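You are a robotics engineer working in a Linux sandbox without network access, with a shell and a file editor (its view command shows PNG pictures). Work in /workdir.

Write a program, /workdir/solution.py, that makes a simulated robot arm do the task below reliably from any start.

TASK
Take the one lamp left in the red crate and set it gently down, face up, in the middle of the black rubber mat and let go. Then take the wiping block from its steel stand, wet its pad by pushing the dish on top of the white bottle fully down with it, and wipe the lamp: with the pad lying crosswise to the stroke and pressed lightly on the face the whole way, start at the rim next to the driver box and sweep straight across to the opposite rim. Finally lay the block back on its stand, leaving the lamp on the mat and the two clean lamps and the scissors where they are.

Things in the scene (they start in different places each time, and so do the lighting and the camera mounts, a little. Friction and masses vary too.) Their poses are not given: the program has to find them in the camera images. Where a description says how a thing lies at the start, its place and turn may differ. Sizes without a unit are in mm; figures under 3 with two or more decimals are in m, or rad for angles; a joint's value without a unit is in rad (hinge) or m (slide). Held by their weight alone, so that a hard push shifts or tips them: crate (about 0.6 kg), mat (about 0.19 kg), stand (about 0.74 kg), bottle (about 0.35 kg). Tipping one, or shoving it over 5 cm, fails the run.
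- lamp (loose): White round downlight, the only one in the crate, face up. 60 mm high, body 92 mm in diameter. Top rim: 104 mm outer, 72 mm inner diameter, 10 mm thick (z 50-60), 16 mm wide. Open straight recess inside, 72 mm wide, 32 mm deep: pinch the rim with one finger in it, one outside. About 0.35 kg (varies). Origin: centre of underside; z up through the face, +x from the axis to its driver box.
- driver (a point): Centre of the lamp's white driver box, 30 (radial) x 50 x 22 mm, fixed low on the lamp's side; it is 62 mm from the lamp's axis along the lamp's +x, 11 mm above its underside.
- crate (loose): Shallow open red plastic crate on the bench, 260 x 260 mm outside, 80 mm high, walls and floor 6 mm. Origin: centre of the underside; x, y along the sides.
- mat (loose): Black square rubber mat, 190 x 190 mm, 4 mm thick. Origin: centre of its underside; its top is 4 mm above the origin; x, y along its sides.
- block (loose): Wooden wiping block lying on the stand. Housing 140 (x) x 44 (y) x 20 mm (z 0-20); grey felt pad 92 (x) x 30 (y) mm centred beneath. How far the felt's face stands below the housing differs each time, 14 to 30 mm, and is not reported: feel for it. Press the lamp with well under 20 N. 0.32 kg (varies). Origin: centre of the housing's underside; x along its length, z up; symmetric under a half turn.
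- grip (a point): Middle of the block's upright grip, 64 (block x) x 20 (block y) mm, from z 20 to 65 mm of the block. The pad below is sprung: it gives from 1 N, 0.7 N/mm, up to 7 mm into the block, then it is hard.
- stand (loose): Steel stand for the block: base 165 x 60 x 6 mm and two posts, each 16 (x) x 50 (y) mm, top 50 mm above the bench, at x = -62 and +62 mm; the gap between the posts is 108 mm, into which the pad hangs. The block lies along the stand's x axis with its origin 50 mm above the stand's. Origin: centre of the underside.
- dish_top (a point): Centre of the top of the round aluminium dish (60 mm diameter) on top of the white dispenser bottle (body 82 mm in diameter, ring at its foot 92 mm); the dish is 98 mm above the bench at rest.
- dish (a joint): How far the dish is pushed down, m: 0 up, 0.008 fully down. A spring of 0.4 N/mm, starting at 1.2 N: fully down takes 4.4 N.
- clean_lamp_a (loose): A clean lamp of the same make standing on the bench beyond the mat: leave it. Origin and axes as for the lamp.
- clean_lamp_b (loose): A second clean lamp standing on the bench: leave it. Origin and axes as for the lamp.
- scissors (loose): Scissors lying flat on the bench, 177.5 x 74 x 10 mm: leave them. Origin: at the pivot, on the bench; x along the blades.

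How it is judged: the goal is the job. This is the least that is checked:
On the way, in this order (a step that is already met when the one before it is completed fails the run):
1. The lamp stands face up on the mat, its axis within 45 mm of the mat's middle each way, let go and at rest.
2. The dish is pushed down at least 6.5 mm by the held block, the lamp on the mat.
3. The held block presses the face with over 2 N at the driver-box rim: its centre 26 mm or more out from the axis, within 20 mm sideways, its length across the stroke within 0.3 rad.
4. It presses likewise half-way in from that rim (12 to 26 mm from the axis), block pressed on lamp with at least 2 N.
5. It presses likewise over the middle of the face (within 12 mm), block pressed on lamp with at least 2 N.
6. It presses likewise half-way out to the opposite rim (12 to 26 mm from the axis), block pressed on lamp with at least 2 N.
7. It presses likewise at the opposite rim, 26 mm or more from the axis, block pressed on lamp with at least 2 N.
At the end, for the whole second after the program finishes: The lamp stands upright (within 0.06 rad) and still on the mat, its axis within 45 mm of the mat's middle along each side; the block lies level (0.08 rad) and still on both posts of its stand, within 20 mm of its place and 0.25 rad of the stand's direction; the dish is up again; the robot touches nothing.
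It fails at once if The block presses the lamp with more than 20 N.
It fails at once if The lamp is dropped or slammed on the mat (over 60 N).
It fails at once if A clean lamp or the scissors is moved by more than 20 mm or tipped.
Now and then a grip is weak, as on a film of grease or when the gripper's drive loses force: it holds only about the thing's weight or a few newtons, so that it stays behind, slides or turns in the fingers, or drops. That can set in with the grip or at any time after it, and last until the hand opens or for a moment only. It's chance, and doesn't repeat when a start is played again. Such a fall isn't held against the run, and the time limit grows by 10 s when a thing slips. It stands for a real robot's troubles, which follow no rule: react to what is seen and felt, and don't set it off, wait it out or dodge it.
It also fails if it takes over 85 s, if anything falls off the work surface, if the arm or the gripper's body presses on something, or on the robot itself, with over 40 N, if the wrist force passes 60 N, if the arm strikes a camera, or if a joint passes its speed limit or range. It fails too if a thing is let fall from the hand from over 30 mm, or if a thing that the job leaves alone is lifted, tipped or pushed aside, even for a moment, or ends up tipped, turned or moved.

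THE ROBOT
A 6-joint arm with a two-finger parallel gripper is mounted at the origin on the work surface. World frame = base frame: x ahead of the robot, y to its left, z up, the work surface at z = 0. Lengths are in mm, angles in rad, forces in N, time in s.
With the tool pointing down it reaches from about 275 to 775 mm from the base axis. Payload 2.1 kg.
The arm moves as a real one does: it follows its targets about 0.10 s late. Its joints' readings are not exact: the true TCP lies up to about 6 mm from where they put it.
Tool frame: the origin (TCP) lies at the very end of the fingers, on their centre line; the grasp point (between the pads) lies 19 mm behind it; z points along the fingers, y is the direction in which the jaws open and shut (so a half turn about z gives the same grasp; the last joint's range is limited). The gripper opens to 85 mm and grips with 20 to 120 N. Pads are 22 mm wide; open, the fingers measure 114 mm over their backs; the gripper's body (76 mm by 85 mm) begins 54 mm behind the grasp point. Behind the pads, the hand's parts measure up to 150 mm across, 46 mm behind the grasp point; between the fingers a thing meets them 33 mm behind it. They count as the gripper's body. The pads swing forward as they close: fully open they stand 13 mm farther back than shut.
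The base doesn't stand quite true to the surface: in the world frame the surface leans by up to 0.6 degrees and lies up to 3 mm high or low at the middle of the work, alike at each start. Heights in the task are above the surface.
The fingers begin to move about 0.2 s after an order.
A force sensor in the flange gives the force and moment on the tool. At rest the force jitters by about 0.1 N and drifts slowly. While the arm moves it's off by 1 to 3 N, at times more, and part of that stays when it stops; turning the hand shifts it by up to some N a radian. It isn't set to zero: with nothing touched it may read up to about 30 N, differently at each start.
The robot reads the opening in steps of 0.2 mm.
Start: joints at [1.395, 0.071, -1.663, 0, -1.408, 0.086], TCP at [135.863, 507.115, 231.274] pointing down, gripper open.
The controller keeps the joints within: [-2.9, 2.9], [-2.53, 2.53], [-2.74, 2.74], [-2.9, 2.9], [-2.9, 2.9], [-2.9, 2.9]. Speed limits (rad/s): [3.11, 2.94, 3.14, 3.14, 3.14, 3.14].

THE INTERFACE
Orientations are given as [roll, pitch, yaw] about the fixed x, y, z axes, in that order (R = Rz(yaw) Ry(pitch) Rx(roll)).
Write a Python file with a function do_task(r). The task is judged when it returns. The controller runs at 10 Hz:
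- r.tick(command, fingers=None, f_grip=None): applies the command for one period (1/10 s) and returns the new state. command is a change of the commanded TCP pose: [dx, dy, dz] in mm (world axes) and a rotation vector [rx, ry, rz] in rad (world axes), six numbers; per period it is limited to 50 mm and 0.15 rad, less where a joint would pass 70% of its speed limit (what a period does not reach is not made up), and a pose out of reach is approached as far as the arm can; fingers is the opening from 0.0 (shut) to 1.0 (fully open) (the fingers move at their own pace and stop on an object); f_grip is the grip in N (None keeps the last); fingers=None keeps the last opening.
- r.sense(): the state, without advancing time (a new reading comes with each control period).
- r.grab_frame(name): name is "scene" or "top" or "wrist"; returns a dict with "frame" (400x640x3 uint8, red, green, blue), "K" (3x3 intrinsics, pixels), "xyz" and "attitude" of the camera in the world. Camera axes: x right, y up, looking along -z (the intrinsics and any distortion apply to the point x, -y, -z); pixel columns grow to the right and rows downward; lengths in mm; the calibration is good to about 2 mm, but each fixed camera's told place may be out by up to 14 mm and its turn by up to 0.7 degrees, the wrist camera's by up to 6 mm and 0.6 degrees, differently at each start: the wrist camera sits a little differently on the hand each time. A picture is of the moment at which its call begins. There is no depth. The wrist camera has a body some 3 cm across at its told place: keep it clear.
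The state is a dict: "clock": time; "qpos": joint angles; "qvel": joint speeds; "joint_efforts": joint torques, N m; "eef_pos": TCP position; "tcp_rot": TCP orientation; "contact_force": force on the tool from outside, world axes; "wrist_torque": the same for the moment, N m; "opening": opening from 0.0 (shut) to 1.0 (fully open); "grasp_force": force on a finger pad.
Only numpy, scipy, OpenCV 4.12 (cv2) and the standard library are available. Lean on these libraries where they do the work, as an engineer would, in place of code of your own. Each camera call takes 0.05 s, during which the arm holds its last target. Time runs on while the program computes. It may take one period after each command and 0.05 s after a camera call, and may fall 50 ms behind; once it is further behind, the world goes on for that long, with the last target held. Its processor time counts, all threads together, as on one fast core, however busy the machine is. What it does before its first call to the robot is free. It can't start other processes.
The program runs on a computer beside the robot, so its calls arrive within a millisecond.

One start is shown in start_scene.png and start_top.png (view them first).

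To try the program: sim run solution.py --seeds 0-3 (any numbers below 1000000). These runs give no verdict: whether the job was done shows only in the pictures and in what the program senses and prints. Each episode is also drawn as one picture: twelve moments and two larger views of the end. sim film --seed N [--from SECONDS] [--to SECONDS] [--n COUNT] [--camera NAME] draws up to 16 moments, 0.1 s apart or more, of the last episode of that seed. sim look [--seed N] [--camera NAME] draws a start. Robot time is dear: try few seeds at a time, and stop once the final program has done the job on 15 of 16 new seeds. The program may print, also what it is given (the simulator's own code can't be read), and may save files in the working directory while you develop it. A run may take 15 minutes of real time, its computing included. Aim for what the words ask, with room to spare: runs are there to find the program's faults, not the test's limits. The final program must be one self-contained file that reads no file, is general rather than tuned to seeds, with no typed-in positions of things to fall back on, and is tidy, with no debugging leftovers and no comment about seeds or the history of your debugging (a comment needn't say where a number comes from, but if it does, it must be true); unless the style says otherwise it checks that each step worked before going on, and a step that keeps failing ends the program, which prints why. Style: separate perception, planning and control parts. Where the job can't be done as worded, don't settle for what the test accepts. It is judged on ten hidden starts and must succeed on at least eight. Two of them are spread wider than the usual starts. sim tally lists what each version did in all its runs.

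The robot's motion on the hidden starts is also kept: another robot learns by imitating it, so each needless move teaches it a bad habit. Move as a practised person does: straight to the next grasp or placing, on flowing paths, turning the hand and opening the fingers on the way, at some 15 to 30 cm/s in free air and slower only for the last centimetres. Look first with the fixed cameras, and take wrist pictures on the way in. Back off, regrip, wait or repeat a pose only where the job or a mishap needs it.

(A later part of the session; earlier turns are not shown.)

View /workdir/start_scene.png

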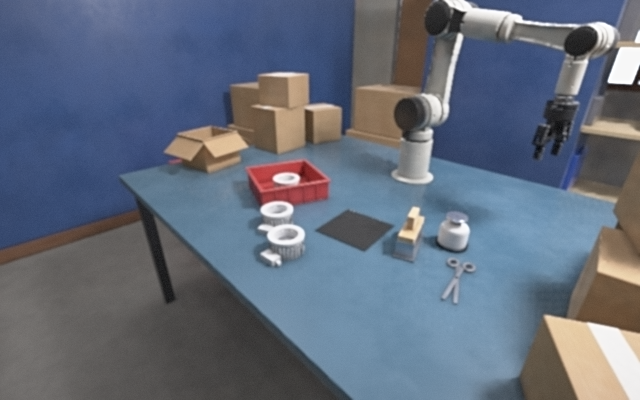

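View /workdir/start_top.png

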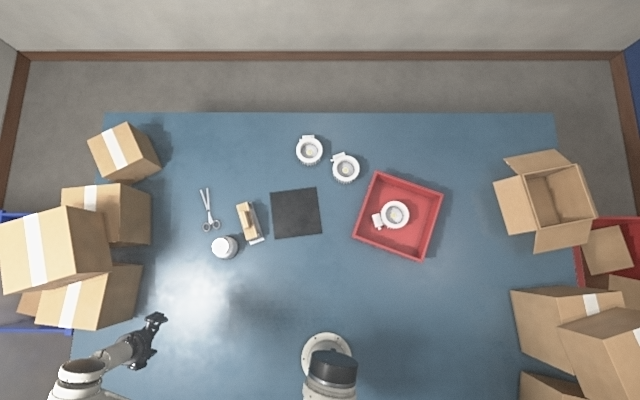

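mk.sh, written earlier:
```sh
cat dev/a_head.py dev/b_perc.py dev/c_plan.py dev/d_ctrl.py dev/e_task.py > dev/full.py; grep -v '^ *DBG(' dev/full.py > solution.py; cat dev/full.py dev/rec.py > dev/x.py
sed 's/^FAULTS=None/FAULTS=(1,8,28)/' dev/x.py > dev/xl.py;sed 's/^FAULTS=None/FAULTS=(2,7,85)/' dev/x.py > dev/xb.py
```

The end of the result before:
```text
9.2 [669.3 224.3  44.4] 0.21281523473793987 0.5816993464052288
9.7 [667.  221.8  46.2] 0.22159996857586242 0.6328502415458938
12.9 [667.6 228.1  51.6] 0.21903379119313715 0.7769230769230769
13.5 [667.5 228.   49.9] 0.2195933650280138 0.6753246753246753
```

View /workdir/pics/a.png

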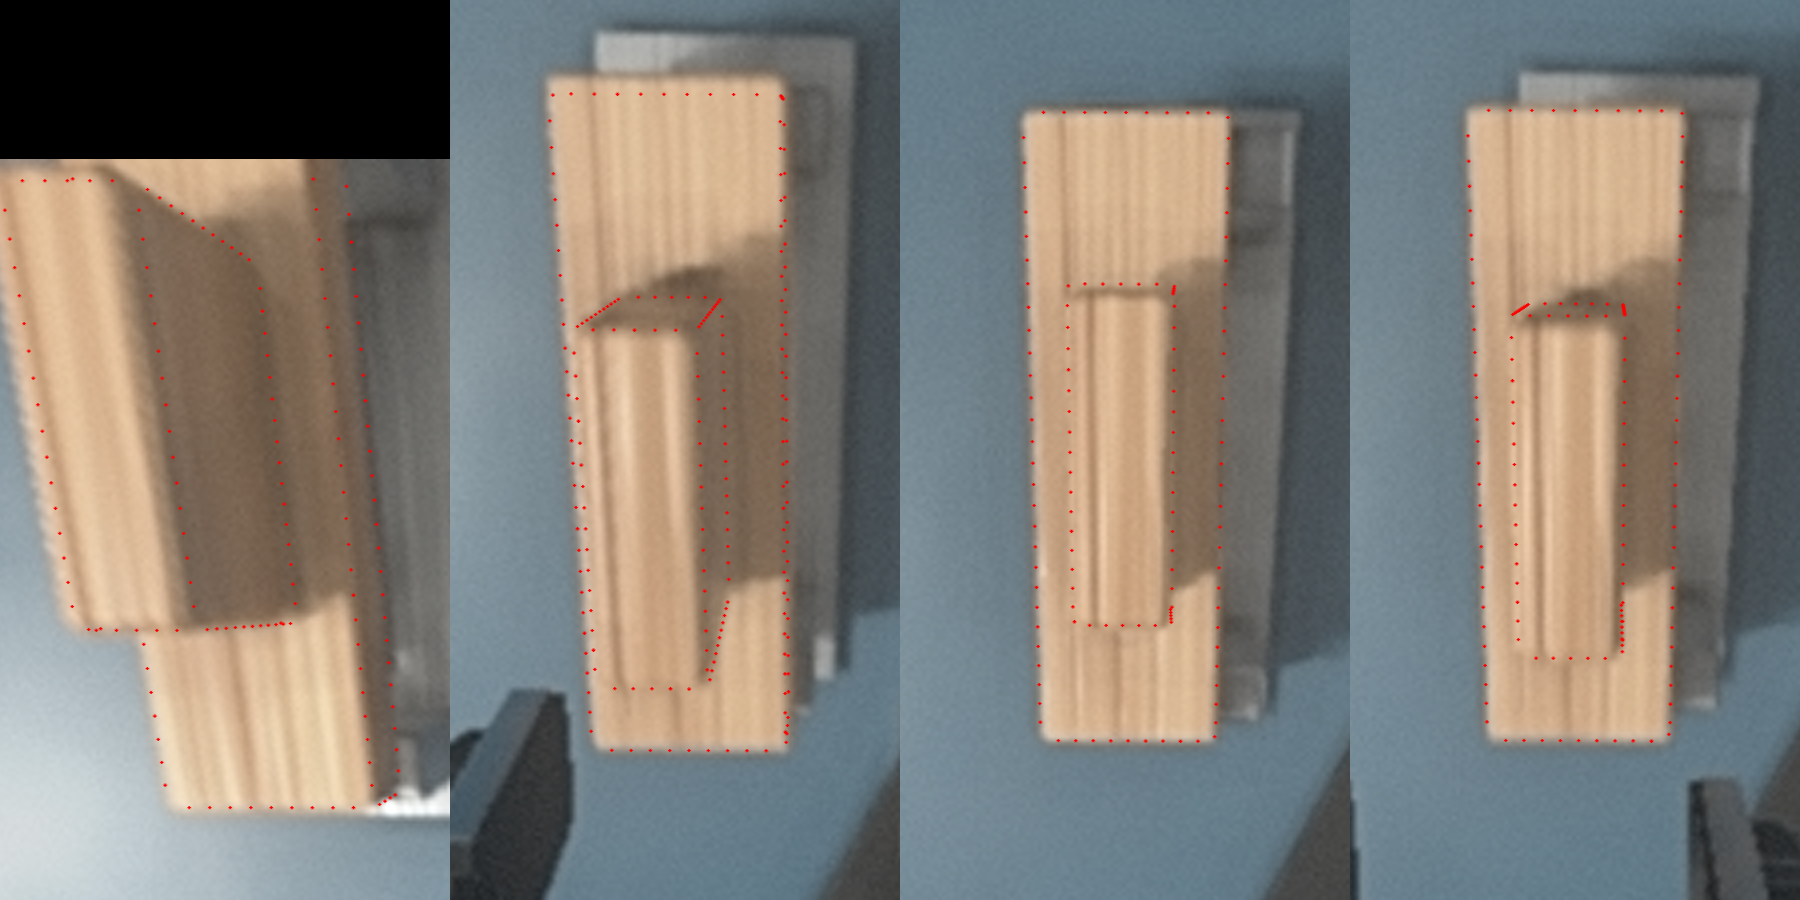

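```bash
cd /workdir; cat > dev/tk.py <<'E'
import pickle,sys,numpy as np
np.set_printoptions(precision=1,suppress=True,linewidth=250)
d=pickle.load(open(sys.argv[1],'rb'));t0,t1=map(float,sys.argv[2:4])
for c,f,s in d['ticks']:
    if t0<=s['clock']<=t1: print('%.2f'%s['clock'],c[:3],c[3:]*57,f and round(f,2),s['eef_pos'],s['contact_force'],'%.1f %.0f'%(s['opening']*85,s['grasp_force']))
E
python3 dev/tk.py data/r_1799217557432.pkl 9.3 11.4;  python3 dev/tk.py data/r_1799217557432.pkl 14.2 15
```

```text
9.40 [17.2 20.1  0. ] [ 0. -0.  0.] 0.54 [603.4 141.3 161.6] [-9.1 -6.2 -9.9] 46.0 0
9.50 [16.7 20.4 -1.7] [-0.  -0.   0.2] 0.54 [619.4 158.8 163.7] [-9.  -7.  -8.8] 46.0 0
9.60 [15.8 20.3 -7.3] [-0.  -0.   0.4] 0.54 [636.4 179.4 161. ] [-9.1 -5.1 -8.4] 46.0 0
9.70 [ 12.1  16.2 -13.9] [-0.  -0.   0.4] 0.54 [651.4 199.2 152. ] [-6.8 -5.3 -8.4] 46.0 0
9.85 [  5.5   7.9 -17.8] [-0. -0.  0.] 0.54 [662.1 215.8 133.1] [-7.  -6.5 -7.8] 46.0 0
9.95 [  0.1   0.6 -18.6] [-0.  -0.  -0.4] 0.54 [666.9 221.3 119.4] [-6.4 -5.4 -8.5] 46.0 0
10.05 [ -0.   -0.  -16.2] [-0. -0. -0.] 0.54 [667.5 222.3 101.2] [-8.5 -5.7 -8.3] 46.0 0
10.15 [ 0.   0.  -9.8] [0. 0. 0.] 0.54 [666.7 222.   85.6] [-8.8 -5.6 -9.7] 46.0 0
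10.25 [ 0.  0. -3.] [0. 0. 0.] 0.54 [666.7 222.   76.5] [-7.5 -5.3 -9.5] 46.0 0
10.35 [ 0.   0.  -0.1] [0. 0. 0.] 0.0 [667.  221.9  74.1] [-10.5  -6.   -0. ] 46.0 4
10.45 [0. 0. 0.] [0. 0. 0.] 0.0 [667.2 222.1  74.1] [-10.3  -6.1   0.5] 46.0 5
10.55 [0. 0. 0.] [0. 0. 0.] 0.0 [668.8 221.4  75.9] [ -7.8 -12.5  10.8] 32.9 10
10.65 [0. 0. 0.] [0. 0. 0.] 0.0 [669.3 222.1  77. ] [-10.   -8.8  10.6] 19.1 89
10.80 [0.  0.  0.9] [0. 0. 0.] 0.0 [669.3 222.1  77. ] [-7.3 -5.3  4.6] 19.7 32
10.90 [0.  0.  5.6] [0. 0. 0.] 0.0 [668.9 221.9  77.1] [-5.8 -5.4 -6.6] 19.7 20
11.00 [ 0.   0.  12.4] [0. 0. 0.] 0.0 [666.4 221.1  80.2] [ -7.4  -5.7 -11.9] 19.7 19
11.10 [-1.2  0.6 17.1] [0. 0. 0.] 0.0 [666.2 221.1  92.7] [ -7.6  -4.5 -10.3] 19.5 24
11.20 [-7.5  3.5 18. ] [0. 0. 0.] 0.0 [664.8 222.2 110.7] [ -6.5  -7.1 -11.8] 19.1 26
11.35 [-7.4  3.5  8.1] [0. 0. 0.] 0.0 [658.6 227.3 132.1] [-7.3 -5.7 -9. ] 3.4 0
14.27 [0. 0. 0.] [0. 0. 0.] 0.0 [667.9 228.6  77.6] [-7.7 -5.3 -8.7] 46.0 0
14.37 [0. 0. 0.] [0. 0. 0.] 0.0 [668.  228.6  77.6] [-7.5 -5.6 -8.9] 32.7 0
14.47 [0. 0. 0.] [0. 0. 0.] 0.0 [668.  228.4  77.5] [-8.  -6.6 -3.1] 19.1 78
```

```bash
cd /workdir; cat > dev/touch.py <<'E'

def do_task(r):
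    j=Job(r);a=j.arm;s=j.scene;a.set_gap(46)
    for th,pt in((s.block,(0,0,65)),(s.lamp,(44,0,60))):
        tool=lambda h:make_pose(transform(th.pose,pt)+[0,0,h],j.block_yaw() if th is s.block else wrap(yaw_of(th.pose),np.pi))@POINT_DOWN
        for h in(70,45,25):
            j.fly(tool(h),0 if h<70 or th is s.block else 40,0);a.finish();a.step();a.step();s.refine(th,j.picture())
        a.set_gap(0);j.fly(tool(8),0,0);a.finish();[a.step() for i in range(5)]
        a.touch_down(20,5,2.5);print('TOUCH',th.name,'true origin z',a.height-pt[2],'vision',th.position[2]);a.step();a.set_gap(46);a.left_contact=a.time+1
    print((j.eyes.mount-j.eyes.told)[:3,3])
E
cat dev/full.py dev/touch.py dev/rec.py > dev/xt.py; mkdir -p data/b2; mv data/r_* data/b2; sim run dev/xt.py --seeds 7-9; mkdir data/touch; mv data/r_* data/touch
```

```text
seed 7: ran (13.75 s)
  peaks (forces smoothed over 0.04 s; joint_speed as a share of its limit): {'wrist_N': 12.57, 'joint_speed': 0.2}
  printed:
         1.9 look block [378.3 334.1  50.9] [5.1 2.9 0.9] 0.79 1.00
         2.8 look block [376.3 333.6  49.3] [-2.  -0.5 -1.5] 0.75 0.89
         3.6 look block [377.5 334.3  49.6] [1.2 0.7 0.3] 0.66 0.80
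    TOUCH block true origin z 53.144645009838385 vision 49.649923616833306
         9.4 look lamp [ 418.4 -344.8    6.1] [-6.7 -4.4  0.1] 0.68 0.53
         9.9 look lamp [ 418.6 -345.3    5.6] [ 0.2 -0.5 -0.5] 0.74 0.46
         10.8 look lamp [ 418.7 -345.4    5. ] [ 0.  -0.1 -0.6] 0.72 0.40
    TOUCH lamp true origin z 12.149378582692862 vision 4.997928010042672
    [-1.03322683  0.51500821  2.79210126]
    /workdir/data/r_1799217727887.pkl
seed 8: stopped at 4.20 s: the program stopped with an error, or used up its computing time (4.2 s)
  peaks (forces smoothed over 0.04 s; joint_speed as a share of its limit): {'wrist_N': 28.19, 'joint_speed': 0.18}
  printed:
    Traceback (most recent call last):
      File "/workdir/dev/xt.py", line 1489, in do_task
        try: _main(R)
             ~~~~~^^^
      File "/workdir/dev/xt.py", line 1464, in do_task
        a.set_gap(0);j.fly(tool(8),0,0);a.finish();[a.step() for i in range(5)]
                                        ~~~~~~~~^^
      File "/workdir/dev/xt.py", line 1020, in finish
        self.glide()
        ~~~~~~~~~~^^
      File "/workdir/dev/xt.py", line 1015, in glide
        raise Mishap("the hand ran into something")
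    program.Mishap: the hand ran into something
         2.1 look block [394.7 279.9  53.3] [2.7 5.7 3.3] 0.75 1.00
         2.6 look block [390.3 280.6  46.1] [-4.4  0.8 -7.2] 0.70 0.89
         3.5 look block [391.7 281.2  43.5] [ 1.4  0.6 -2.6] 0.68 0.81
    /workdir/data/r_1799217704723.pkl
seed 9: ran (14.25 s)
  peaks (forces smoothed over 0.04 s; joint_speed as a share of its limit): {'wrist_N': 12.48, 'joint_speed': 0.23}
  printed:
         3.1 look block [667.3 219.5  49.9] [-15.8  -9.2  -0.1] 0.68 1.00
         3.8 look block [668.5 220.2  49.4] [ 1.2  0.7 -0.6] 0.73 0.90
         4.7 look block [668.6 220.6  48.1] [ 0.   0.5 -1.3] 0.80 0.80
    TOUCH block true origin z 56.76010715880075 vision 48.094665889247324
         9.0 look lamp [ 617.  -298.2    9.7] [1.  1.2 3.7] 0.95 1.00
         9.8 look lamp [ 616.9 -298.2    9.8] [-0.   0.1  0.1] 0.91 1.00
         10.7 look lamp [ 616.9 -298.1    9.8] [-0.   0.1  0.1] 0.83 0.95
    TOUCH lamp true origin z 13.52553029594499 vision 9.841294871305847
    [-1.03372209 -3.24586808  2.30026024]
    /workdir/data/r_1799217731227.pkl
seed 7 drawn, picture: /workdir/pics/film_26_7.png
seed 8 drawn, picture: /workdir/pics/film_26_8.png
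seed 9 drawn, picture: /workdir/pics/film_26_9.png
3 run
```

```bash
cd /workdir; cat > dev/t6.py <<'E'
exec(open('dev/lib.py').read())
def mk(i,sl,ss):
    H=Box((-70+i,-22+i,i),(70-i,22-i,20-i));G=Box((-32+i,-10+i,20-i),(32-i,10-i,65-i))
    f=lambda B:np.vstack([e[(np.abs(e[:,3])>.5)==k] for e,k in((B.edges(sl),True),(B.edges(ss),False))])
    return Shape([f(H),f(G)],(H,G))
T={'1799217727887':(377,334,49.2,.37),'1799217704723':(391,281,49.7,.09),'1799217731227':(668,220,52.9,.22)}
R={k:wrists('data/touch/r_%s.pkl'%k)[1][:3] for k in T}
for i,sl,ss,re in [(0,5,5,(5,3,2)),(0,10,2.5,(7,5,3,2)),(.25,10,2.5,(7,5,3,2)),(.5,10,2.5,(7,5,3,2)),(.25,14,2,(8,5,3,2)),(.5,14,2,(8,5,3,2)),(.75,14,2,(8,5,3,2))]:
  B=mk(i,sl,ss);print(i,sl,ss,re,len(B.points))
  for k,t in T.items():
    o=[]
    for v in R[k]:
        o.append(np.array([fit_pose(v,B,search_shift(v,B,make_pose((t[0]+2,t[1]-2,t[2]+dz),t[3]),10),LEVEL,re)[0][2,3]-t[2] for dz in(-6,0,6)]))
    print('   ',*o,fit_pose(v,B,make_pose(t[:3],t[3]),LEVEL,re)[1])
E
python3 dev/t6.py
```

```text
0 5 5 (5, 3, 2) 268
    [0.5 1.8 2.2] [-0.6  0.5  1.3] [-0.4  0.3  1.2] 0.7214285714285714
    [-2.7 -2.2  4.1] [-4.3 -3.1  1.1] [-3.1 -1.8  4.6] 0.7338129496402878
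    [-3.8 -1.9  0.1] [-4.  -2.8 -1.6] [-4.9 -4.4 -3.6] 0.8175182481751825
0 10 2.5 (7, 5, 3, 2) 288
    [1.  1.8 2.1] [-1.3  0.1  6.9] [-1.2  0.1  1.7] 0.6601307189542484
    [-3.3 -3.1  4.3] [-1.5 -4.2  3.7] [-3.4  3.5  4. ] 0.7320261437908496
    [-3.9 -1.2  0.6] [-0.8 -1.4  0.5] [-4.7 -4.1 -1.1] 0.8169934640522876
0.25 10 2.5 (7, 5, 3, 2) 284
    [-1.3  2.3  3.4] [-0.   1.9  6.3] [-0.   3.5  4.5] 0.6158940397350994
    [-1.6  5.4  5.4] [-4.9 -4.5  2.7] [-2.6  4.3  5. ] 0.7218543046357616
    [-0.5  1.1  2.9] [-1.6  0.1  1.4] [-1.8 -0.5  1.4] 0.76
0.5 10 2.5 (7, 5, 3, 2) 284
    [-0.   3.1  3.6] [1.  3.3 8.3] [-4.7  5.5  6.3] 0.6466666666666666
    [-0.4 -0.5  6.9] [-9.  -2.5  1.6] [-2.   2.4  5.7] 0.6866666666666666
    [1.4 3.2 4.3] [0.6 1.7 2.9] [0.4 1.9 2.4] 0.7516778523489933
0.25 14 2 (8, 5, 3, 2) 316
    [-0.9  2.5  3.2] [-1.5  6.2  8.2] [0.5 3.8 4.7] 0.5882352941176471
    [-1.7  5.3 -1.5] [-0.5 -4.4  4.1] [-1.5  1.5  4.5] 0.7235294117647059
    [-1.2  0.9  2.9] [-1.   0.7  1.8] [-0.8  1.4  2.2] 0.7831325301204819
0.5 14 2 (8, 5, 3, 2) 312
    [0.2 3.1 3.5] [-0.   3.5  8.6] [4.1 5.2 6.1] 0.6463414634146342
    [-0.4 -0.5  6.8] [-3.7 -1.6  2.8] [0.6 3.4 5.6] 0.6787878787878788
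    [-0.6  2.3  4.2] [0.7 1.7 2.7] [-4.1  2.1  2.8] 0.754601226993865
0.75 14 2 (8, 5, 3, 2) 300
    [3.4 4.1 4.4] [ 0.2  8.7 10.1] [5.2 6.4 7.7] 0.7025316455696202
    [0.6 0.8 1. ] [-2.2  1.8  3.9] [2.2 3.6 4. ] 0.660377358490566
    [0.5 3.8 5.2] [0.7 2.2 3.9] [-4.4  2.9  7.1] 0.7770700636942676
```

```bash
cd /workdir; cat > dev/t6.py <<'E'
exec(open('dev/lib.py').read())
import copy
class Sil(Shape):
    def hides(self,points,eye):
        h=Shape.hides(self,points,eye)
        if len(points)!=len(self.points): return h
        ray=points-eye;side=np.cross(self.tangents,ray);side/=np.linalg.norm(side,axis=1,keepdims=True)+1e-9
        return h|(Shape.hides(self,points+ray+2*side,eye)&Shape.hides(self,points+ray-2*side,eye))
def mk(i,sl,ss):
    H=Box((-70+i,-22+i,i),(70-i,22-i,20-i));G=Box((-32+i,-10+i,20-i),(32-i,10-i,65-i))
    f=lambda B:np.vstack([e[(np.abs(e[:,3])>.5)==k] for e,k in((B.edges(sl),True),(B.edges(ss),False))])
    return Sil([f(H),f(G)],(H,G))
def woody(v,mode):
    w=copy.copy(v)
    r,g,b=cv2.split(v.image.astype(np.float32))
    x=is_wood(v.image).astype(np.float32) if mode==0 else np.clip((r-b)/(r+b+10)/.13,0,1) if mode==1 else np.clip((r-b+40)/120,0,1)
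    w.image=cv2.merge([cv2.GaussianBlur(x*100,(0,0),.8)]*3);return w
T={'1799217727887':(377,334,49.2,.37),'1799217704723':(391,281,49.7,.09),'1799217731227':(668,220,52.9,.22)}
R={k:wrists('data/touch/r_%s.pkl'%k)[1][:3] for k in T}
for i,sl,ss,mode,fin in [(0,5,4,0,0),(0,5,4,1,0),(0,5,4,2,0),(0,8,3,1,0),(0,8,3,1,1),(0,5,4,1,1),(.3,8,3,1,1)]:
  B=mk(i,sl,ss);print(i,sl,ss,mode,fin)
  for k,t in T.items():
    o=[]
    for v in R[k]:
        w=woody(v,mode);z=[]
        for dz in(-6,0,6):
            p,s=fit_pose(w,B,search_shift(w,B,make_pose((t[0]+2,t[1]-2,t[2]+dz),t[3]),10),(15,15,8,1e-4,1e-4,.1),(8,5,3))
            if fin:p,s=fit_pose(v,B,p,LEVEL,(2,))
            z.append(p[2,3]-t[2])
        o.append(np.array(z))
    print('   ',*o,round(s,2),p[:2,3])
E
python3 dev/t6.py
```

```text
0 5 4 0 0
    [5.3 5.4 5.5] [11.6 11.8 12. ] [10.7 10.8 11. ] 0.86 [379.6 333.7]
    [0.8 0.9 1.1] [6.8 7.  7.2] [5.  5.2 5.3] 0.86 [392.8 279.9]
    [12.7 13.1 13.5] [10.5 10.8 11. ] [9.2 9.4 9.6] 0.8 [671.5 219.3]
0 5 4 1 0
    [2.5 2.6 2.7] [7.9 8.1 8.2] [6.9 7.  7.1] 0.86 [378.6 333.8]
    [0.1 0.1 0.2] [1.8 2.  2.3] [1.8 2.  2.2] 0.83 [392.3 280.1]
    [4.1 4.4 4.8] [4.4 4.7 5.1] [3.2 3.4 3.6] 0.79 [670.8 219.7]
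0 5 4 2 0
    [1.1 1.2 1.2] [1.4 1.6 1.8] [1.2 1.3 1.5] 0.94 [377.3 334.4]
    [-0.7 -0.7 -0.6] [-0.3 -0.1  0.2] [-0.4 -0.1 -0. ] 0.79 [391.2 280.4]
    [-1.3 -0.9 -0.6] [-0.6 -0.4 -0.2] [-0.9 -0.7 -0.6] 0.86 [669.1 220.1]
0 8 3 1 0
    [2.  2.1 2.2] [7.2 7.5 7.9] [6.6 6.8 7. ] 0.78 [378.5 333.8]
    [-0.4 -0.3 -0.3] [1.3 1.7 2.1] [1.  1.4 1.8] 0.82 [392.3 280.2]
    [3.5 4.  4.5] [4.  4.4 4.7] [2.3 2.7 3. ] 0.7 [670.8 219.8]
0 8 3 1 1
    [1. 1. 1.] [2.4 2.5 2.7] [3.3 3.3 3.3] 0.78 [378.1 334.2]
    [-1.2 -1.1 -1.1] [-0.2 -0.   0.1] [-0.8 -0.6 -0.6] 0.61 [391.2 280.5]
    [1.6 2.  2.6] [-0.3  0.   0.3] [-0.1  1.   0.2] 0.54 [671.1 220.4]
0 5 4 1 1
    [1.2 1.2 1.3] [2.  2.1 2.1] [2.4 2.4 2.5] 0.88 [378.1 334.3]
    [0.1 0.2 0.2] [0.2 0.4 0.5] [-0.9 -0.9 -1. ] 0.64 [391.2 280.5]
    [1.2 1.8 1.8] [-0.4 -0.1  0.6] [ 0.1 -0.2  0.4] 0.56 [670.8 220.3]
0.3 8 3 1 1
    [2.8 2.8 2.8] [5.8 6.  6.2] [6.1 6.3 6.3] 0.81 [378.6 334.1]
    [0.9 1.  1.1] [3.7 3.9 4.2] [2.4 2.6 2.6] 0.65 [391.6 280.3]
    [4.8 5.6 6. ] [2.8 3.3 3.9] [3.1 3.9 2.8] 0.54 [671.5 220.4]
```

```bash
cd /workdir; cat > dev/ed.py <<'E'
class Ed:
    def __init__(s,f): s.f='dev/'+f;s.s=open(s.f).read()
    def r(s,a,b):
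        assert s.s.count(a)==1,(s.s.count(a),a);s.s=s.s.replace(a,b);open(s.f,'w').write(s.s)
    def between(s,a,b,new):
        i=s.s.index(a);j=s.s.index(b,i);s.s=s.s[:i]+new+s.s[j:];open(s.f,'w').write(s.s)
E
cat > dev/e1.py <<'E'
from ed import Ed
e=Ed('b_perc.py')
e.r('''        return hidden


DRIVER''','''        return hidden

    def showing(self, eye):
        """Which edge points show from `eye`, given in the shape's frame."""
        return ~self.hides(self.points, eye)

    def contrast(self, image):
        """The picture in which the edges are looked for."""
        return image


class WoodOutline(Shape):
    """Only the silhouette, in a picture of red less blue: grain and shadows don't mislead it."""

    def showing(self, eye):
        ray = self.points - eye
        side = np.cross(self.tangents, ray)
        side *= 2 / (np.linalg.norm(side, axis=1, keepdims=True) + 1e-9)
        behind = self.points + ray
        return super().showing(eye) & ~(self.hides(behind + side, eye)
                                        & self.hides(behind - side, eye))

    def contrast(self, image):
        warmth = cv2.addWeighted(image[..., 0], 0.8, image[..., 2], -0.8, 32).clip(0, 100)
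        return cv2.merge([cv2.GaussianBlur(warmth, (0, 0), 0.8)] * 3)


DRIVER''')
e.r('''BLOCK = Shape([HOUSING.edges(5), GRIP.edges(4)], (HOUSING, GRIP))''','''BLOCK = WoodOutline([HOUSING.edges(4), GRIP.edges(4)], (HOUSING, GRIP))
BLOCK_EDGES = Shape([HOUSING.edges(5), GRIP.edges(4)], (HOUSING, GRIP))''')
e.between('''        """Which of the shape's points are inside''','''        for frame, solids''','''        """Which of the shape's edge points, or of other points on it, the picture shows."""
        eye = transform(np.linalg.inv(pose), self.eye)
        seen = shape.showing(eye) if points is None else ~shape.hides(points, eye)
        world = transform(pose, shape.points if points is None else points)
        pixels = self.project(world)
        seen &= ((pixels > 4) & (pixels < 2 * self.intrinsics[:2, 2] - 12)).all(1)
''')
e.between('''    def sample(self''','''class Plan''','''
def sample(image, pixels):
    return cv2.remap(image, pixels.astype(np.float32), None, cv2.INTER_LINEAR,
                     borderMode=cv2.BORDER_REPLICATE).astype(np.float32)


''')
e.r("cv2.copyMakeBorder(view.image,","cv2.copyMakeBorder(shape.contrast(view.image),")
e.r("def nearest_edges(view,","def nearest_edges(image,")
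e.r("view.sample(across","sample(image, across")
e.r("view.sample(view.project(transform(lamp, points))[None]).min(2).reshape(seen.shape)","sample(view.image, view.project(transform(lamp, points)).reshape(*seen.shape, 2)).min(2)")
e.r("nearest_edges(view, pixels, normals, reach)\n        depth","nearest_edges(image, pixels, normals, reach)\n        depth")
e.r("np.zeros(6), 0.0\n","np.zeros(6), 0.0\n    image = shape.contrast(view.image)\n")
e.r("reaches=(5, 3, 2)","reaches=(7, 4, 3, 2)")
e.r('''        eye = transform(np.linalg.inv(self.pose), view.eye)
        facing = ~self.shape.hides(self.shape.points, eye)
''','''        facing = self.shape.showing(transform(np.linalg.inv(self.pose), view.eye))
''')
e.r('''        pose, support = fit_pose(view, BLOCK, pose, (15, 15, 15, 0.3, 0.3, 0.3), (7, 5, 3, 3, 2))
''','''        pose = fit_pose(view, BLOCK, pose, (15, 15, 15, 0.3, 0.3, 0.3), (8, 5, 3))[0]
        pose, support = fit_pose(view, BLOCK_EDGES, pose, (2, 2, 2, 0.1, 0.03, 0.03), (3, 2))
''')
e.r('''        points = np.vstack([face.reshape(3, -1).T for face in faces])
''','''        towards_camera = [np.sign(grip[0, 0]), 1, 1]
        points = np.vstack([face.reshape(3, -1).T for face in faces]) * towards_camera
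''')
e.r("(np.abs(points[:, 1]) < 19) & (points[:, 0] < 67)","(np.abs(points[:, :2]) < (67, 19)).all(1)")
e.r('''    if support < 0.5:
        return told
    return origin @ np.linalg.inv(seen) @ told
''','''    mount = origin @ np.linalg.inv(seen) @ told if support > 0.5 else told
    return raised(mount, -FINGERTIP_LEAD)
''')
e.r('''            self.spread_offset(thing)
''','''            self.spread_offset(thing, np.linalg.norm(thing.position - view.eye))
''')
e.between("    def spread_offset","        if not self.block.handled",'''    def spread_offset(self, anchor, distance):
        """Carry the top camera's error, as seen on `anchor`, over to things not yet seen close."""
        place = self.surveyed[anchor][:3, 3]
        self.offsets[anchor] = (place, anchor.position - place, distance)
        places, offsets, distances = map(np.array, zip(*self.offsets.values()))
        for thing, pose in self.surveyed.items():
            if not thing.seen_close:
                apart = np.linalg.norm(places - pose[:3, 3], axis=1) + 50
                thing.pose = make_pose(np.average(offsets, 0, (apart * distances) ** -2.0)) @ pose
''')
e.r("offset[2] < 14 and","offset[2] < 16 and")
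e=Ed('a_head.py')
e.r("NEAREST_REACH,","FINGERTIP_LEAD = 3.8  # by touch, the fingertips meet things this much sooner than by sight\nNEAREST_REACH,")
e=Ed('c_plan.py')
e.r("> (slack if rise else 0))","> slack)")
e.r("= 37.0, 26.0","= 35.0, 26.0")
e.r('''TRAVEL_SPEED, LIFT''','''TRAVEL_SPEED, LIFT''')
e.r("found = [(transform(scene.crate.pose, (x, y, 0)), 32.0, CRATE_HEIGHT)\n             for x, y in product(np.linspace(-110, 110, 6), repeat=2) if max(abs(x), abs(y)) > 100]",
"found = [(transform(scene.crate.pose, (x, y, 0)), 22.0, CRATE_HEIGHT)\n             for x, y in product(np.linspace(-124, 124, 7), repeat=2) if max(abs(x), abs(y)) > 100]")
e.between("    found += [(transform(scene.rest","    return found\n",'''    found += [(transform(scene.rest, (x, 0, -STAND_TOP)), 32.0, STAND_TOP) for x in (-52, 0, 52)]
    found.append((scene.bottle.position, 44.0, DISH_TOP))
    found += [(lamp.position, RIM_OUTER + 4, LAMP_HEIGHT)
              for lamp in (scene.lamp, *scene.clean_lamps) if lamp is not but]
    if scene.block is not but:
        top = transform(scene.block.pose, np.vstack([HOUSING.corners, GRIP.corners]))[:, 2].max()
        found += [(transform(scene.block.pose, (x, 0, 30)) * [1, 1, 0], 35.0, top)
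                  for x in (-40, 0, 40)]
''')
e.r('"""(centre, radius, top) of','"""(foot, radius, height) of')
e.r('''    for centre, radius, top in things:
        inside = radius + 6 - np.linalg.norm(points[:, :2] - centre[:2], axis=1)
        depth = max(depth, np.minimum(inside, top + 6 - points[:, 2]).max())''','''    for foot, radius, height in things:
        inside = radius + 6 - np.linalg.norm(points[:, :2] - foot[:2], axis=1)
        depth = max(depth, np.minimum(inside, foot[2] + height + 6 - points[:, 2]).max())''')
e.r("depth = 4 - points[:, 2].min()","depth = max(foot[2] for foot, _, height in things if height == STAND_TOP) + 3 - points[:, 2].min()")
e.r('''    for centre, radius, top in things:
        near = np.linalg.norm(path[:, None, :2] + points[..., :2] - centre[:2], axis=2) < radius + 26
        floor = np.maximum(floor, np.where(near, top + CLEARANCE - points[..., 2], 0).max(1))''','''    for foot, radius, height in things:
        near = np.linalg.norm(path[:, None, :2] + points[..., :2] - foot[:2], axis=2) < radius + 26
        needed = foot[2] + height + CLEARANCE - points[..., 2]
        floor = np.maximum(floor, np.where(near, needed, 0).max(1))''')
e.r("CLEARANCE = 14.0","CLEARANCE = 12.0")
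e=Ed('d_ctrl.py')
e.r("self.grip_force / 4","self.grip_force / 2")
e.r("self.weak_ticks > 3","self.weak_ticks > 2")
e=Ed('e_task.py')
e.between("        if grip is None:\n","        view.occluders",'''        slide = np.inf if grip is None else np.linalg.norm((grip - self.grip)[:3, 3])
        turn = np.inf if grip is None else turn_between(grip, self.grip)
        if slide > 4 or turn > 0.05:
            self.slipped = True
            self.grip = self.grip if grip is None else grip
        if self.arm.wary and (slide > 11 or turn > 0.15):
            self.arm.wary = False
            raise Mishap("it slipped in the fingers")
''')
e.r("def reach_for(self, thing, grip, rise, glance)","def reach_for(self, thing, grip, glance)")
e.r("self.fly(thing.pose @ grip, rise, 55.0","self.fly(thing.pose @ grip, 0.0, 55.0")
e.r("width, rise=0.0, glance=None","width, glance=None")
e.r("self.reach_for(thing, grip, rise, glance)","self.reach_for(thing, grip, glance)")
e.r("                      rise=32.0 if self.arm.height < LAMP_HEIGHT + 10 else 0.0,\n","")
e.r("EdgeTracker(thing.shape, self.grip)","EdgeTracker(thing.shape, self.grip)")
e.between("        self.lamp_base = MAT_TOP","        self.set_lamp_down(CRATE",'''        self.lamp_base = (lamp.position[2] - CRATE_WALL if in_crate and tilt_of(lamp.pose) < 0.01
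                          else mat.position[2] + 3) + MAT_TOP
''')
e.between("            return raised(tool, sag","    # The block",'''            return raised(tool, sag + (8.0 if self.slipped else 4.0))

        self.carry(place, rise, 15.0, 10.0, nearing=scene.mat)
        if tilt_of(arm.tool @ np.linalg.inv(self.grip)) < 0.12:
            self.let_go(arm.touch_down(40, 6.0, 2.6))
        else:
            self.let_go(arm.touch_down(70, 12.0, 7.0))
            self.search(scene.lamp)

''')
e.r("        self.set_lamp_down(CRATE_HEIGHT if in_crate else 25.0)\n","""        self.set_lamp_down(CRATE_HEIGHT if in_crate else 25.0)
        if not scene.lamp_is_placed():
            raise Mishap("it came down off the middle of the mat")
""")
e.r('''        if self.slipped or unsure:
            return self.search(scene.block)
''','''        if pinches_ends(self.grip):
            return self.search(scene.block)
''')
e.r("10.0 if self.slipped or unsure","8.0 if self.slipped or unsure")
e.r("(55.0, 55.0, -45.0, 150.0)","(35.0, 35.0, -65.0, 130.0)")
e.r('''            self.fly(make_pose((*spot, SEARCH_HEIGHT), yaw) @ POINT_DOWN,
                     min(50.0, max(0.0, SEARCH_HEIGHT - 10 - arm.target[2])), 0.0)''','''            self.fly(make_pose((*spot, SEARCH_HEIGHT), yaw) @ POINT_DOWN,
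                     np.clip(SEARCH_HEIGHT - 10 - arm.target[2], 0.0, 50.0), 0.0)''')
e.r("levelled(pose) if tilt_of(pose) < 0.08 else pose","levelled(pose) if tilt_of(pose) < 0.11 else pose")
E
(cd dev; cd ..; PYTHONPATH=dev python3 dev/e1.py) && sh dev/mk.sh && python3 dev/t1.py | cut -c1-12,60-; sim run dev/xb.py --seeds 12-17
```

```text
0.2 0.01 [ 119512195 lamp in crate [-18.07  47.43] blk yaw -0.16
0.13 0.01 [ 975609756 lamp in crate [ 14.35 -41.05] blk yaw -0.06
0.13 0.008 [1463414634 lamp in crate [-0.09 32.04] blk yaw -0.14
0.13 0.008 [ in crate [ 42.5  -28.48] blk yaw -0.35
0.13 0.008 [75609756095 lamp in crate [-12.34   1.01] blk yaw 0.08
0.12 0.008 [1463414634 lamp in crate [ 7.63 33.49] blk yaw -0.26
0.13 0.009 [4878048781 lamp in crate [-22.83  34.23] blk yaw 0.38
0.14 0.009 [2682926829 lamp in crate [-12.27  -7.29] blk yaw -0.02
0.13 0.009 [65853658536 lamp in crate [ 4.73 23.94] blk yaw 0.05
0.13 0.009 [ in crate [ -1.82 -41.11] blk yaw 0.21
0.13 0.008 [9756097561 lamp in crate [ 40.12 -32.46] blk yaw 0.32
0.13 0.009 [9024390244 lamp in crate [-31.93  32.97] blk yaw 0.03
seed 12: ran (29.9 s)
  peaks (forces smoothed over 0.04 s; joint_speed as a share of its limit): {'wrist_N': 11.46, 'joint_speed': 0.32}
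  printed:
         1.4 look mat [569.2  74.9   8.1] [ 3.5 -6.7  8.1] 0.91 0.61
         2.8 look lamp [ 583.4 -235.5   17. ] [ 1.6 -5.2  2.9] 0.84 0.92
         3.5 look lamp [ 582.6 -236.6   16.5] [-0.7 -1.1 -0.5] 0.88 0.81
         5.1 edge track [-0.6 -1.  -2.6] 1.07 0.84
         6.2 edge track [-0.4  1.2 -2.1] 1.53 0.90
         6.2 look mat [568.5  69.4   8.6] [-0.7 -5.5  0.5] 1.00 0.53
      7.9 s  the lamp is on the mat
         8.4 look lamp [569.   68.7  13.3] [ 0.4 -0.9 -1.7] 0.87 0.67
         9.2 look block [504.1 354.7  54.9] [-1.7  3.3 -4.2] 0.92 0.61
         10.6 track [0. 0. 0.] 1.00
         10.9 track [0. 0. 0.] 0.99
     12.7 s  the dish is pushed home: it and the pad gave 15 mm; the pad stands out 28 mm
         12.9 track [0. 0. 0.] 0.98
         13.3 track [0. 0. 0.] 0.97
         13.3 look lamp [570.6  69.4  13.7] [1.5 0.7 0.4] 0.81 0.46
         13.9 INJECT (2, 39, 3, 2.5)
     14.4 s  block: the grip gave way
         14.7 track [ 0.8 -9.5 -0.3] 0.84
         15.1 track [  1.  -10.   -0.3] 0.84
         15.1 look lamp [569.3  68.4  12.6] [-1.2 -1.  -1.1] 0.92 0.44
         15.8 track [  2. -13.  -0.] 0.92
         18.7 look block [504.9 353.2  57.3] [ 0.5 -1.7  0.7] 0.93 0.77
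         18.9 look block [504.9 353.2  57.3] [-0.  0.  0.] 0.93 0.79
         20.6 track [0. 0. 0.] 0.99
         21.2 track [0. 0. 0.] 0.96
         21.2 look lamp [570.3  68.6  12.8] [1.  0.2 0.2] 0.87 1.00
         23.1 squeeze 2.10
     24.9 s  the lamp is wiped with 3.5 to 4.8 N
         25.2 track [-0.2  0.5  0. ] 0.92
         25.2 look lamp [568.7  69.2  12.2] [-1.6  0.6 -0.6] 0.97 0.50
         26.3 track [0. 0. 0.] 0.96
         28.6 look block [504.2 354.2  57.3] [-0.5 -0.9 -0.5] 0.89 0.75
     28.6 s  the block is back on its stand
    /workdir/data/r_1799217998968.pkl
seed 13: ran (27.9 s, 0.15 s of it while the program computed)
  peaks (forces smoothed over 0.04 s; joint_speed as a share of its limit): {'wrist_N': 13.44, 'joint_speed': 0.31}
  printed:
         1.2 look mat [465.5  78.1   7.2] [-6.8 -7.9  7.2] 0.95 0.60
         3.2 look lamp [ 474.8 -242.8   13.2] [-3.6 -3.4 -0. ] 0.92 0.89
         3.5 look lamp [ 474.1 -242.4   12.4] [-0.6  0.4 -0.8] 0.94 1.00
         5.2 edge track [ 0.2  0.3 -1.8] 1.46 0.65
         6.1 edge track [ 0.5 -0.5 -1.7] 1.30 0.73
         6.1 look mat [461.5  71.2   2.9] [-4.  -6.9 -4.3] 1.00 0.40
      8.0 s  the lamp is on the mat
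         8.6 look lamp [461.7  70.   10.5] [ 0.1 -1.5 -0.4] 0.86 0.49
         9.1 look block [660.4 282.9  53.7] [-3.6  1.8 -0.5] 0.85 0.77
         9.7 look block [661.1 280.4  55.6] [ 0.6 -2.5  2. ] 0.83 0.86
         11.2 track [0. 0. 0.] 0.99
         11.7 track [ 0.2 -0.5  0. ] 0.94
     13.7 s  the dish is pushed home: it and the pad gave 14 mm; the pad stands out 29 mm
         14.1 track [ 0.2  0.  -0.7] 0.90
         14.2 INJECT (2, 39, 3, 4.0)
     14.5 s  block: the grip gave way
         14.7 track [ -9.5 -36.  -17.8] 0.49
     14.8 s  block: it left the fingers
         16.6 found [404.9 181.9  46. ] 20.02 1.00
         16.6 look block [403.9 182.2  31.1] [ -1.    0.4 -14.9] 0.97 1.00
         16.9 look block [403.8 182.2  30.3] [-0.1  0.  -0.8] 0.99 1.00
         17.2 look block [402.4 182.9  27.9] [-1.3  0.7 -2.4] 0.98 0.82
         18.6 track [0. 0. 0.] 0.99
         19.0 track [0. 0. 0.] 0.99
         19.0 look lamp [463.3  71.   11. ] [1.6 1.  0.5] 0.96 1.00
         21.1 squeeze 4.62
     22.9 s  the lamp is wiped with 3.6 to 4.4 N
         23.2 track [ 0.8  1.5 -0.3] 0.80
         23.2 look lamp [462.2  70.1   9.7] [-1.1 -0.9 -1.3] 0.93 0.56
         24.0 track [ 0.  -1.  -0.7] 0.85
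         26.6 look block [659.5 280.5  56.9] [-1.6 -0.3 -3.2] 0.86 0.78
     26.6 s  the block is back on its stand
    /workdir/data/r_1799217989953.pkl
seed 14: ran (32.07 s, 0.07 s of it while the program computed)
  peaks (forces smoothed over 0.04 s; joint_speed as a share of its limit): {'wrist_N': 10.77, 'joint_speed': 0.25}
  printed:
         2.9 look mat [563.1 -18.4   5.6] [  4.1 -15.8   5.6] 1.00 0.66
         3.8 look lamp [ 592.4 -355.3   14.3] [-3.8  0.4  2.8] 0.87 0.73
         4.1 look lamp [ 592.  -354.8   13.9] [-0.4  0.4 -0.5] 0.92 0.97
         5.8 edge track [ 0.  -1.  -1.3] 0.55 0.82
         6.7 edge track [ 0.2 -0.9 -1.4] 0.57 0.76
         6.7 look mat [562.7 -18.1   5.1] [-0.4  0.3 -0.4] 1.00 0.35
      8.6 s  the lamp is on the mat
         9.2 look lamp [562.5 -18.5  10.3] [-0.3 -0.6 -1.4] 0.88 0.72
         10.5 look block [483.3 344.6  47.8] [ 5.7  3.2 -8.3] 0.90 0.69
         11.8 track [0. 0. 0.] 0.99
         12.2 track [0. 0. 0.] 0.97
         13.7 INJECT (2, 26, 3, 2.5)
     14.2 s  block: the grip gave way
         14.4 track [-0.2  1.5 -0.3] 0.97
         14.9 track [-0.2  1.5 -0.3] 0.96
         14.9 look lamp [563.6 -19.3  10. ] [ 1.  -0.8 -0.3] 0.98 1.00
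         15.4 track [-0.5  2.  -0.3] 0.96
         18.4 look block [483.8 345.   53.4] [0.3 0.2 4.7] 0.82 0.78
         18.5 look block [483.8 345.   53.7] [-0.  -0.   0.3] 0.83 0.78
         19.9 track [0. 0. 0.] 0.99
         20.3 track [0. 0. 0.] 0.98
     22.3 s  the dish is pushed home: it and the pad gave 14 mm; the pad stands out 19 mm
         22.7 track [0. 1. 0.] 0.97
         23.1 track [-0.2  1.5  0. ] 0.95
         23.1 look lamp [563.4 -19.3   9.9] [-0.2  0.1 -0.1] 0.95 1.00
         25.6 squeeze 8.21
     27.4 s  the lamp is wiped with 3.7 to 4.5 N
         27.7 track [-0.5  2.   0.3] 0.79
         27.7 look lamp [562.6 -18.8   9.7] [-0.8  0.5 -0.2] 0.97 0.53
         28.7 track [0. 1. 0.] 0.98
         30.7 look block [483.7 345.2  53.7] [0.2 0.6 1.1] 0.86 0.78
     30.7 s  the block is back on its stand
    /workdir/data/r_1799218003205.pkl
seed 15: ran (24.25 s)
  peaks (forces smoothed over 0.04 s; joint_speed as a share of its limit): {'wrist_N': 15.91, 'joint_speed': 0.26}
  printed:
         1.2 look mat [430.1  39.1   2.8] [  9.1 -14.4   2.8] 0.61 0.65
         3.2 look lamp [ 539.7 -372.3   17.4] [-7.8  3.5  8.6] 0.61 1.00
         3.9 look lamp [ 539.  -371.8   18.7] [-0.7  0.4  1.2] 0.78 0.68
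         5.4 edge track [-0.2  0.5 -5.8] 1.80 0.90
         6.7 edge track [-0.1  0.7 -5.6] 2.09 0.93
         6.7 look mat [422.   43.7   6.5] [-8.1  4.6  3.6] 0.82 0.84
     10.2 s  the lamp is on the mat
         10.7 look lamp [422.7  43.7  13.9] [0.9 0.1 2. ] 0.91 0.67
         10.8 look block [374.  219.8  57.5] [1.1 5.4 0.1] 0.82 0.70
         11.3 look block [374.8 220.4  59.3] [0.7 0.5 1.8] 0.89 0.76
         12.6 track [0.2 0.5 0.3] 0.99
         12.9 track [0.  0.  0.3] 0.99
     14.8 s  the dish is pushed home: it and the pad gave 16 mm; the pad stands out 30 mm
         15.2 track [ 0.  -0.5  0. ] 0.96
         15.6 track [-0.2 -1.   0. ] 0.94
         17.3 INJECT (2, 53, 2, 2.5)
         17.8 squeeze 5.56
     19.6 s  the lamp is wiped with 3.8 to 4.8 N
         19.9 track [ 0.  -0.5  0. ] 0.89
         19.9 look lamp [421.4  43.   12.4] [-1.3 -0.7 -1.4] 0.92 0.49
         20.6 track [ 0.  -0.5  0. ] 0.97
         22.9 look block [374.7 218.8  55.9] [-0.5 -2.  -5.2] 0.91 0.69
     22.9 s  the block is back on its stand
    /workdir/data/r_1799218000264.pkl
seed 16: ran (30.25 s)
  peaks (forces smoothed over 0.04 s; joint_speed as a share of its limit): {'wrist_N': 12.27, 'joint_speed': 0.3}
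  printed:
         1.6 look mat [533.9 -10.6   2.6] [16.7  6.6  2.6] 0.94 0.60
         3.0 look lamp [ 490.  -325.7   16.9] [-4.1 -0.9  8.3] 0.82 0.86
         3.6 look lamp [ 488.1 -326.2   16. ] [-1.9 -0.5 -0.9] 0.89 0.97
         5.3 edge track [-0.8 -1.3 -2.9] 1.24 0.94
         6.2 edge track [-0.5 -0.1 -2.6] 0.78 0.90
         6.2 look mat [527.8 -11.6   6.7] [-6.1 -1.1  4. ] 0.98 0.58
      7.9 s  the lamp is on the mat
         8.4 look lamp [528.8 -12.8  13.3] [ 0.6 -1.5 -1.8] 0.92 0.65
         8.7 look block [685.6 181.4  55.6] [-1.6  6.6 -1.9] 0.84 0.80
         9.1 look block [686.1 177.4  56.9] [ 0.5 -4.   1.2] 0.85 0.92
         10.7 track [0. 0. 0.] 0.99
         11.2 track [ 0.2 -0.5  0. ] 0.95
     13.5 s  the dish is pushed home: it and the pad gave 16 mm; the pad stands out 18 mm
         13.9 track [0. 0. 0.] 0.91
         14.8 track [ 0.2 -0.5  0. ] 0.92
         14.8 look lamp [530.4 -13.2  14.1] [ 1.6 -0.4  0.8] 0.83 1.00
         16.0 INJECT (2, 61, 4, 1.5)
     16.5 s  block: the grip gave way
         16.7 track [-1.   0.  -0.7] 0.77
         17.1 track [-1.  -0.5 -0.3] 0.84
         17.1 look lamp [528.5 -13.4  12.4] [-1.9 -0.2 -1.7] 0.98 0.42
         17.6 track [ 0.  -2.5 -0.3] 0.94
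         20.1 look block [684.7 176.2  60. ] [-1.5 -1.5 -1.3] 0.81 0.79
         20.2 look block [684.6 176.3  59.8] [-0.1  0.1 -0.2] 0.87 0.72
         21.7 track [0. 0. 0.] 0.98
         22.1 track [0. 0. 0.] 0.97
         23.8 squeeze 0.24
     25.6 s  the lamp is wiped with 3.6 to 4.4 N
         25.9 track [-0.5  1.5 -0.3] 0.77
         25.9 look lamp [528.  -12.5  11.6] [-0.4  0.8 -0.8] 0.94 0.50
         26.6 track [0. 0. 0.] 0.95
         28.9 look block [686.3 175.8  59.8] [-0.3 -1.9 -0.4] 0.81 0.79
     28.9 s  the block is back on its stand
    /workdir/data/r_1799218072124.pkl
seed 17: ran (33.67 s, 0.12 s of it while the program computed)
  peaks (forces smoothed over 0.04 s; joint_speed as a share of its limit): {'wrist_N': 12.61, 'joint_speed': 0.33}
  printed:
         0.8 look mat [478.3  37.2   6.7] [ 23.7 -16.7   6.7] 0.67 0.64
         3.3 look lamp [ 408.5 -336.1   18.4] [-8.7 -3.5  5.7] 0.92 0.75
         3.8 look lamp [ 407.5 -335.2   16.7] [-1.1  0.9 -1.7] 0.93 0.95
         5.3 edge track [ 3.8  0.1 -1.5] 2.10 0.73
         6.3 edge track [ 1.  -0.6 -4.4] 0.93 0.75
         6.3 look mat [471.5  33.2   7.7] [-6.8 -4.   0.9] 0.97 0.41
      8.0 s  the lamp is on the mat
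         8.5 look lamp [472.   28.9  14.9] [ 0.3 -4.1 -0.9] 0.72 0.63
         9.7 look block [415.6 322.9  51.3] [-3.1  8.2 -7.4] 0.80 0.66
         11.3 track [0. 0. 0.] 0.98
         11.7 track [0. 0. 0.] 0.97
         13.2 INJECT (2, 27, 2, 4.0)
     13.4 s  block: the grip gave way
         13.7 track [-0.2  4.   0.3] 0.93
         14.1 track [-0.2  4.   0. ] 0.93
         14.1 look lamp [467.9  26.4  13.3] [-4.1 -2.5 -1.6] 0.94 0.77
         14.8 track [-0.2  4.5 -0.3] 0.93
         17.7 look block [416.6 320.2  57.4] [ 0.9 -3.   5.3] 0.93 0.73
         17.9 look block [416.7 320.   58.4] [ 0.1 -0.2  0.9] 0.93 0.69
         19.4 track [0. 0. 0.] 0.98
         19.7 track [0. 0. 0.] 0.97
     21.4 s  the dish is pushed home: it and the pad gave 19 mm; the pad stands out 35 mm
         21.8 track [ 0.   0.  -0.3] 0.91
         22.6 track [ 0.2 -0.5  0. ] 0.91
         22.6 look lamp [471.8  28.7  16.1] [3.9 2.3 2.8] 0.87 0.60
         25.6 squeeze 12.27
     27.4 s  the lamp is wiped with 3.6 to 4.3 N
         27.6 track [-0.2  0.5  0.3] 0.86
         27.6 look lamp [472.4  28.9  15.3] [ 0.6  0.2 -0.8] 0.92 0.54
         28.5 track [0. 0. 0.] 0.93
         30.6 look block [415.1 320.5  58.5] [-0.8 -2.8 -0.4] 0.93 0.77
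     30.6 s  block: it lies askew on its stand
         32.2 found [416.1 320.2  58.1] 2.02 1.00
         32.2 look block [416.  319.9  58.3] [-0.  -0.3  0.2] 1.00 1.00
     32.2 s  the block is back on its stand
    /workdir/data/r_1799218086401.pkl
seed 12 drawn, picture: /workdir/pics/film_32_12.png
seed 13 drawn, picture: /workdir/pics/film_32_13.png
seed 14 drawn, picture: /workdir/pics/film_32_14.png
seed 15 drawn, picture: /workdir/pics/film_32_15.png
seed 16 drawn, picture: /workdir/pics/film_32_16.png
seed 17 drawn, picture: /workdir/pics/film_32_17.png
6 run
```

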